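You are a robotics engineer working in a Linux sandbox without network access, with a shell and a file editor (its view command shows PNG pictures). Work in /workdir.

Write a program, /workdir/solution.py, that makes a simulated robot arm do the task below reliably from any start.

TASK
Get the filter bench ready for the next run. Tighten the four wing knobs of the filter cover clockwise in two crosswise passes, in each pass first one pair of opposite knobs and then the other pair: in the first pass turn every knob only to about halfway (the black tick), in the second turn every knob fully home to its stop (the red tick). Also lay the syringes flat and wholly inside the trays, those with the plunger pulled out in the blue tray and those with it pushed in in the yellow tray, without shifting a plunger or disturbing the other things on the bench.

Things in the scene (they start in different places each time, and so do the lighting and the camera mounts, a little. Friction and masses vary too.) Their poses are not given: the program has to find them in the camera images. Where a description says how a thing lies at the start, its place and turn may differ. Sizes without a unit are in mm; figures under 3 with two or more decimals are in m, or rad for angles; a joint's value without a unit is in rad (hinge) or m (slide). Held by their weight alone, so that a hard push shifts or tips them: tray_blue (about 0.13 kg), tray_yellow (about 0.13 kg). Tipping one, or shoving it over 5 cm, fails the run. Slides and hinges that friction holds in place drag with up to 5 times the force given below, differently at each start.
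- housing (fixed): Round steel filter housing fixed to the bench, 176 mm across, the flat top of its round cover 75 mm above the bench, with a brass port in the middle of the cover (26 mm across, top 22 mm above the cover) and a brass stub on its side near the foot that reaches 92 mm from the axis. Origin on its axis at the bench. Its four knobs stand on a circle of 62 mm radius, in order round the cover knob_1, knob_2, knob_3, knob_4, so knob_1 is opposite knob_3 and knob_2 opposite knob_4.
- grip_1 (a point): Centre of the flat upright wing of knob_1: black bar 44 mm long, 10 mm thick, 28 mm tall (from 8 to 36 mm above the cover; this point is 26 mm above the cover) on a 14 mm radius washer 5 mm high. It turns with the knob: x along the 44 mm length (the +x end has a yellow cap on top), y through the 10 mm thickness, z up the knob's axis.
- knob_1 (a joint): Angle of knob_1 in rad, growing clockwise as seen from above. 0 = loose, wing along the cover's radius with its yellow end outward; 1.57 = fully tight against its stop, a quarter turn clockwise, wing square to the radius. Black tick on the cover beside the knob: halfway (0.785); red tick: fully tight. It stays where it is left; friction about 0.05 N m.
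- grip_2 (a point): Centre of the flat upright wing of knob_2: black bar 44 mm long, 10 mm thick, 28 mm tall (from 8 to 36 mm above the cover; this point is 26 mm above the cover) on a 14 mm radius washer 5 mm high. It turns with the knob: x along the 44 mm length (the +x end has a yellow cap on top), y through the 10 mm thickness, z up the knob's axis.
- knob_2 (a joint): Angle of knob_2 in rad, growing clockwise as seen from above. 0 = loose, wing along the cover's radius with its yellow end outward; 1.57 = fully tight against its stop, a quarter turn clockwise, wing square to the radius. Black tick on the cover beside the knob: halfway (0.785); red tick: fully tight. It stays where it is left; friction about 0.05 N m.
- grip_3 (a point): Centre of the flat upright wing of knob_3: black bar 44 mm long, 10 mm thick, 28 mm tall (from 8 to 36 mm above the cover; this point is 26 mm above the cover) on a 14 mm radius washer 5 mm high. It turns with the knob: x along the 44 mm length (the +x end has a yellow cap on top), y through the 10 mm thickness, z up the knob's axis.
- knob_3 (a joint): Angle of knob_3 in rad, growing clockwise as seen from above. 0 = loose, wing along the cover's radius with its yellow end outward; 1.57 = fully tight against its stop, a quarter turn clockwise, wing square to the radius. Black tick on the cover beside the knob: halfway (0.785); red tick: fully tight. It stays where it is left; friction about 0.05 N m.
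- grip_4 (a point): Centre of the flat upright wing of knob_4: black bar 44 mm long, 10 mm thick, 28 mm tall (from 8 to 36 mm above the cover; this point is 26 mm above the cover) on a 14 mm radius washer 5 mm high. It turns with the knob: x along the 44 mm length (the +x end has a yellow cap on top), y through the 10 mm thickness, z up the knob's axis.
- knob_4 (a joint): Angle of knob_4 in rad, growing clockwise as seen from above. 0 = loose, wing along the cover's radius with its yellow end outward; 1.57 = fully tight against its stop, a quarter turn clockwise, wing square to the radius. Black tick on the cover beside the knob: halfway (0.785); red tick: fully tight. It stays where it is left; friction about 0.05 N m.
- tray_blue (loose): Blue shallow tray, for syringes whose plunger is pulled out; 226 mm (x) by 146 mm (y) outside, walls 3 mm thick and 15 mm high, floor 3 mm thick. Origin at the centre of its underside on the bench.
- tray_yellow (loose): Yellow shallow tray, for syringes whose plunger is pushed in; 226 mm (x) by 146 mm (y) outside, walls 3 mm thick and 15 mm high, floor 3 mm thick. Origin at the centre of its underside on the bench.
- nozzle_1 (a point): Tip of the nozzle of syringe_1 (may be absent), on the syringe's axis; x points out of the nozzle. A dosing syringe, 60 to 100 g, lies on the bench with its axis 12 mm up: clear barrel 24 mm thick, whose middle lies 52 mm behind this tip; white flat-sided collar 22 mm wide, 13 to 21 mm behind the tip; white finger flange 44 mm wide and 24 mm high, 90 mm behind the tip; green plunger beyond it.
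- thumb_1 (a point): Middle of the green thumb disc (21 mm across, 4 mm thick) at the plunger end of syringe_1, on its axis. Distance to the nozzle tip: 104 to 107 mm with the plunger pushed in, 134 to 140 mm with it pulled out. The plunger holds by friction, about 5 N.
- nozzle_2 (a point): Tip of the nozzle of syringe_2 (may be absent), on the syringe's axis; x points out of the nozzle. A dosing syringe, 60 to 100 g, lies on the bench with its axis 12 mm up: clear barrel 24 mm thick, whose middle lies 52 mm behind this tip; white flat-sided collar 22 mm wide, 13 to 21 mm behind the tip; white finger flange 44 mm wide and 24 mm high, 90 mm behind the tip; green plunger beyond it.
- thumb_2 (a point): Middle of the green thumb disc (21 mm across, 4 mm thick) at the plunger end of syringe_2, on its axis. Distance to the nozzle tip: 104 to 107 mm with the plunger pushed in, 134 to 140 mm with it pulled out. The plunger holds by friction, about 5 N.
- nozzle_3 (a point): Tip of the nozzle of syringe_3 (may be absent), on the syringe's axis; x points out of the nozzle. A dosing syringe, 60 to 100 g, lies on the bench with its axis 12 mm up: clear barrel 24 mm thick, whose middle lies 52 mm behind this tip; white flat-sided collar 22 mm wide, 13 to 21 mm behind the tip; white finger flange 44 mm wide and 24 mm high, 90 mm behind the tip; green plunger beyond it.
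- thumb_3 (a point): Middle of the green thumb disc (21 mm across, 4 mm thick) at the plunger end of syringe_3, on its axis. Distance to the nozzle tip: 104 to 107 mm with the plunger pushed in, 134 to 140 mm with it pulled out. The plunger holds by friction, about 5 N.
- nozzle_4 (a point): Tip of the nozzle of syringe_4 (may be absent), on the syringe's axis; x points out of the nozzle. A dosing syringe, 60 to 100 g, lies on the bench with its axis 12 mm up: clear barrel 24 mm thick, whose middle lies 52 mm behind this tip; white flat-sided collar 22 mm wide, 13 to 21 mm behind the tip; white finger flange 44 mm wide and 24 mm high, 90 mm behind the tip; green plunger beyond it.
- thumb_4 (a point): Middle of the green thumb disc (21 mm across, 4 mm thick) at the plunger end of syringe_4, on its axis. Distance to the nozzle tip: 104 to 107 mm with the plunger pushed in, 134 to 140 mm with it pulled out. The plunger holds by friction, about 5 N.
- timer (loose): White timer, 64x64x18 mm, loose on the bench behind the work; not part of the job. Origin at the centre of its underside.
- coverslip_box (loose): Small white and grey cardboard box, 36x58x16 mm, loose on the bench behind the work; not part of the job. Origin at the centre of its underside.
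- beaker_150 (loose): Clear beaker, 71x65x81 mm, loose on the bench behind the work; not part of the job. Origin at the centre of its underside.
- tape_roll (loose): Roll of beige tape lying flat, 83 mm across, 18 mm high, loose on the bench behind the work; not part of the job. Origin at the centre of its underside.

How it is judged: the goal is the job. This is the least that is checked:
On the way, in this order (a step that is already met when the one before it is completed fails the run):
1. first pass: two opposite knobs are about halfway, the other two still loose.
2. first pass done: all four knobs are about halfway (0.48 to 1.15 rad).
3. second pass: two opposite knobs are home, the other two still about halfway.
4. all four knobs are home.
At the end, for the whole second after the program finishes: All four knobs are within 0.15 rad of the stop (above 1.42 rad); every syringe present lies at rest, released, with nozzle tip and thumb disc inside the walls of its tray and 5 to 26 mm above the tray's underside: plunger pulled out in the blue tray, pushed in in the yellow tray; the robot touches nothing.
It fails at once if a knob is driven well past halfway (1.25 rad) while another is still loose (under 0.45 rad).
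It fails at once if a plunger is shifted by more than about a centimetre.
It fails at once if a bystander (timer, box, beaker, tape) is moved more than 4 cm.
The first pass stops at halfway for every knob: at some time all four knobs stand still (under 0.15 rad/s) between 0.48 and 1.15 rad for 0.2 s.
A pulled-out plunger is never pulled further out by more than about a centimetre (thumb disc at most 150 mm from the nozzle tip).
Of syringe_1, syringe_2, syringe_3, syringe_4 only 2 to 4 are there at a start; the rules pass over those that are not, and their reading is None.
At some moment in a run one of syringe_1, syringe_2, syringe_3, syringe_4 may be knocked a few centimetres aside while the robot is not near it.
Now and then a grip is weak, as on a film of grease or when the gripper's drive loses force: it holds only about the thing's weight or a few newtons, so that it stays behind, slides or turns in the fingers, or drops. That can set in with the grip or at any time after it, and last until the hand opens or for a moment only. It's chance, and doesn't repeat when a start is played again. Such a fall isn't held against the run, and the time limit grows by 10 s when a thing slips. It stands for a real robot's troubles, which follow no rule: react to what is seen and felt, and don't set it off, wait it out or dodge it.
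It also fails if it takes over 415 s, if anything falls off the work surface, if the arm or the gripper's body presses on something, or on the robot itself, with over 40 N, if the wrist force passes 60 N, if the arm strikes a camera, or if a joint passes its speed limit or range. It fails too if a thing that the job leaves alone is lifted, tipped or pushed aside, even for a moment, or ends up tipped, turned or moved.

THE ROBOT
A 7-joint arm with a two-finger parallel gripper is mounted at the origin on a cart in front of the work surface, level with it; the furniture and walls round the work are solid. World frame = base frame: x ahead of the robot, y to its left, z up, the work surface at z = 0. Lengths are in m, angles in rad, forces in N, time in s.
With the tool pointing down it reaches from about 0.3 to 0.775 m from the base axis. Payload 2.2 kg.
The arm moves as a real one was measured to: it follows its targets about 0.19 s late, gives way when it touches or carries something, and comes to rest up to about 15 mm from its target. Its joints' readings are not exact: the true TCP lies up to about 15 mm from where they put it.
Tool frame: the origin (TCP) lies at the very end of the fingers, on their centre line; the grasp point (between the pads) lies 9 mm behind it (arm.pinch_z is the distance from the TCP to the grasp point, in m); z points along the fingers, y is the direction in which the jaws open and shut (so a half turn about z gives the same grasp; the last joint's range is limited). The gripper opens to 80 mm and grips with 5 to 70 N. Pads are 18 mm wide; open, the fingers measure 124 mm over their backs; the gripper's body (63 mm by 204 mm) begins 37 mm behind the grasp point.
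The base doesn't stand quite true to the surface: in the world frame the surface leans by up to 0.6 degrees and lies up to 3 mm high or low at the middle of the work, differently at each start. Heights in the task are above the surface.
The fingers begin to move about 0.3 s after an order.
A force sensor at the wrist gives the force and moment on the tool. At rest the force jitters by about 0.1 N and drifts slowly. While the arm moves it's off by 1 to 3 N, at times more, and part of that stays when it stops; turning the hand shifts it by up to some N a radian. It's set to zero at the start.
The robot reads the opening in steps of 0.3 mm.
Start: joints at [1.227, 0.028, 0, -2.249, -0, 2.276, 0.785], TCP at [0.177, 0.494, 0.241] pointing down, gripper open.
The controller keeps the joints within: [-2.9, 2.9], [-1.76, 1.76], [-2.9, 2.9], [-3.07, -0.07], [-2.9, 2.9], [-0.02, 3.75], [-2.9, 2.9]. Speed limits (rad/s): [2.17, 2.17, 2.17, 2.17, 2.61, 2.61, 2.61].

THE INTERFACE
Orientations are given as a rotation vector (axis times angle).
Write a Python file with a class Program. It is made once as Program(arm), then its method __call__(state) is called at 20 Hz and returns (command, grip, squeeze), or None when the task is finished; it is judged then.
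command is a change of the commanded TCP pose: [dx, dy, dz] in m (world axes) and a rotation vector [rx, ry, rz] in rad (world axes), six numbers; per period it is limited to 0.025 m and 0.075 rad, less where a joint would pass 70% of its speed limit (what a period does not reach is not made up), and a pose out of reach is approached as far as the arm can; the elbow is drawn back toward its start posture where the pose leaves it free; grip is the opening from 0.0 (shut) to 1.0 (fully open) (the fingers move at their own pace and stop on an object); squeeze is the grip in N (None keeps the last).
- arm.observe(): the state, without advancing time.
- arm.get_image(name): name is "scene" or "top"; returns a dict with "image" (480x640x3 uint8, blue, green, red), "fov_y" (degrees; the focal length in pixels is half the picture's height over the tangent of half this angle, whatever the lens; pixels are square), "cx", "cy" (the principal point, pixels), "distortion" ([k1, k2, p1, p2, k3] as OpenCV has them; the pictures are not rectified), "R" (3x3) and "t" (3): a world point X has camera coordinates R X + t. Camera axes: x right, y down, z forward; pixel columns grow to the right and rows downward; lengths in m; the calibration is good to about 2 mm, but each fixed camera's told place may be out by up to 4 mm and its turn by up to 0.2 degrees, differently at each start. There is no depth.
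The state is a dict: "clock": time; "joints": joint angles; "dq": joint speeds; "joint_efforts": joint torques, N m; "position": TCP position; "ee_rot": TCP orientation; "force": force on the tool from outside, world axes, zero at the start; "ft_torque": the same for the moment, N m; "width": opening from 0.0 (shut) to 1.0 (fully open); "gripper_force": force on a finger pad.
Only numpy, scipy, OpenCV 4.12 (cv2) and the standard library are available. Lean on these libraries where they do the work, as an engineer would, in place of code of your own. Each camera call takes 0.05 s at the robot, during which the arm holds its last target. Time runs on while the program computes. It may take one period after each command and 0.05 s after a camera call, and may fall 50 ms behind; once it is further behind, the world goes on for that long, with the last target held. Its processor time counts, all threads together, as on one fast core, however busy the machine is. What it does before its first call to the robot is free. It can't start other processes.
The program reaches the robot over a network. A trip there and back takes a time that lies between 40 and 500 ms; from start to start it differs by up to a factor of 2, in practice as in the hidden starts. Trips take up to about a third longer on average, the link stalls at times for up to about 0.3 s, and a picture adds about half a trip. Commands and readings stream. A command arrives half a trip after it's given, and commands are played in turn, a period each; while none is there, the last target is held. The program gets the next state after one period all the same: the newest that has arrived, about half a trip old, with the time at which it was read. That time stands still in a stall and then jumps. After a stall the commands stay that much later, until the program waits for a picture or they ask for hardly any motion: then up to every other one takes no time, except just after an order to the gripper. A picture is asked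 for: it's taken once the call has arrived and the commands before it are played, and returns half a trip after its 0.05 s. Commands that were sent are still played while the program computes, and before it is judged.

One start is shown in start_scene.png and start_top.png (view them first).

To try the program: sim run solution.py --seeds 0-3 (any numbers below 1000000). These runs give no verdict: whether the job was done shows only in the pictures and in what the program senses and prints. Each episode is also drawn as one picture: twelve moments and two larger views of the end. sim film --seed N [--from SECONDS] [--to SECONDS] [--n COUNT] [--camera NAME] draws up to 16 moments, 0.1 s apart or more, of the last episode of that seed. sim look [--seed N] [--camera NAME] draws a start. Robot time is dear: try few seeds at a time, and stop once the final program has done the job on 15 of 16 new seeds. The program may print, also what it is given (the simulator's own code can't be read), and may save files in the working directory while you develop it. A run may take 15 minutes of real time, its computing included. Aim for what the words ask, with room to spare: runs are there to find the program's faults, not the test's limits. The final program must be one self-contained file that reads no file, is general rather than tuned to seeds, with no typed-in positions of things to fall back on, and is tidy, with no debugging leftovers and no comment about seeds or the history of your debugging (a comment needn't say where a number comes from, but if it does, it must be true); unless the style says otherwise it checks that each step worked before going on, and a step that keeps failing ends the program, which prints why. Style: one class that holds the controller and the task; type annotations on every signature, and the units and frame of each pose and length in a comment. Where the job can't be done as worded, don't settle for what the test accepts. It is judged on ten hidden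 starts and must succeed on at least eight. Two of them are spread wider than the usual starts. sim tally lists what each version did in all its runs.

View /workdir/start_scene.png

View /workdir/start_top.png

```bash
cd /workdir; ls -la; sim --help; sim run --help; sim look --help; sim film --help; nproc; python3 -c "import cv2,scipy,numpy;print(cv2.__version__,scipy.__version__,numpy.__version__)"
```

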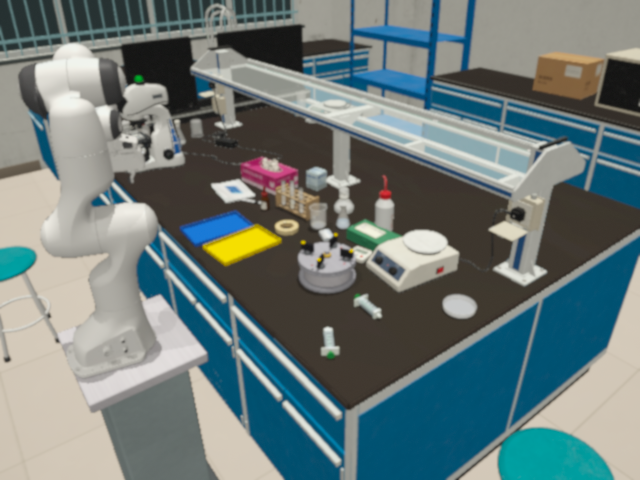

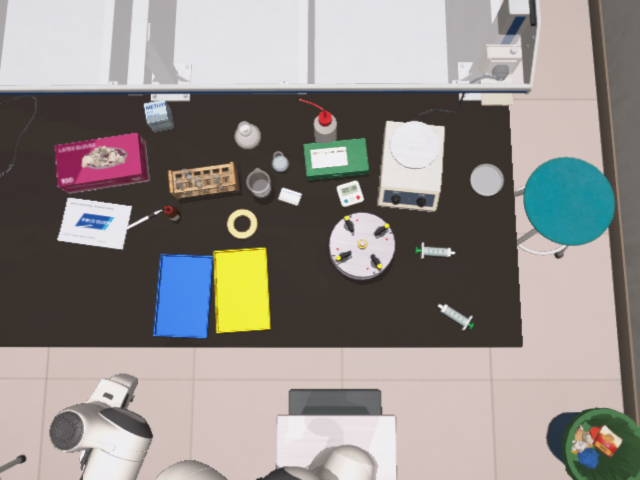

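```text
total 644
drwxr-xr-x  3 agent agent   4096 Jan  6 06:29 .
drwxr-xr-x 23 root  root    4096 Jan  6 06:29 ..
drwxr-xr-x  2 agent agent   4096 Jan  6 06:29 pics
-rw-r--r--  1 agent agent 365916 Jan  1  1970 start_scene.png
-rw-r--r--  1 agent agent 278110 Jan  1  1970 start_top.png
usage: sim [-h] {run,look,film,tally} ...

positional arguments:
  {run,look,film,tally}

options:
  -h, --help            show this help message and exit
usage: sim run [-h] [--seeds SEEDS] [--film] program

positional arguments:
  program

options:
  -h, --help     show this help message and exit
  --seeds SEEDS
  --film
usage: sim look [-h] [--seed SEED] [--camera CAMERA]

options:
  -h, --help       show this help message and exit
  --seed SEED
  --camera CAMERA
usage: sim film [-h] [--seed SEED] [--from START] [--to STOP] [--n N]
                [--camera CAMERA]

options:
  -h, --help       show this help message and exit
  --seed SEED
  --from START
  --to STOP
  --n N
  --camera CAMERA
4
4.12.0 1.16.1 2.3.5
```

```bash
cd /workdir; for s in 1 2 3 4 5 6; do sim look --seed $s --camera top; done; sim look --seed 1; ls -la pics; sim tally
```

```text
picture: /workdir/pics/look_1.png
picture: /workdir/pics/look_2.png
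picture: /workdir/pics/look_3.png
picture: /workdir/pics/look_4.png
picture: /workdir/pics/look_5.png
picture: /workdir/pics/look_6.png
picture: /workdir/pics/look_7.png
total 2044
drwxr-xr-x 2 agent agent   4096 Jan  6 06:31 .
drwxr-xr-x 3 agent agent   4096 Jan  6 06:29 ..
-rw-r--r-- 1 agent agent 279868 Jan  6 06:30 look_1.png
-rw-r--r-- 1 agent agent 288403 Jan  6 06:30 look_2.png
-rw-r--r-- 1 agent agent 283086 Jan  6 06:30 look_3.png
-rw-r--r-- 1 agent agent 282871 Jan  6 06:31 look_4.png
-rw-r--r-- 1 agent agent 283575 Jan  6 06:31 look_5.png
-rw-r--r-- 1 agent agent 274723 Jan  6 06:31 look_6.png
-rw-r--r-- 1 agent agent 369120 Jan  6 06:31 look_7.png
no runs yet
```

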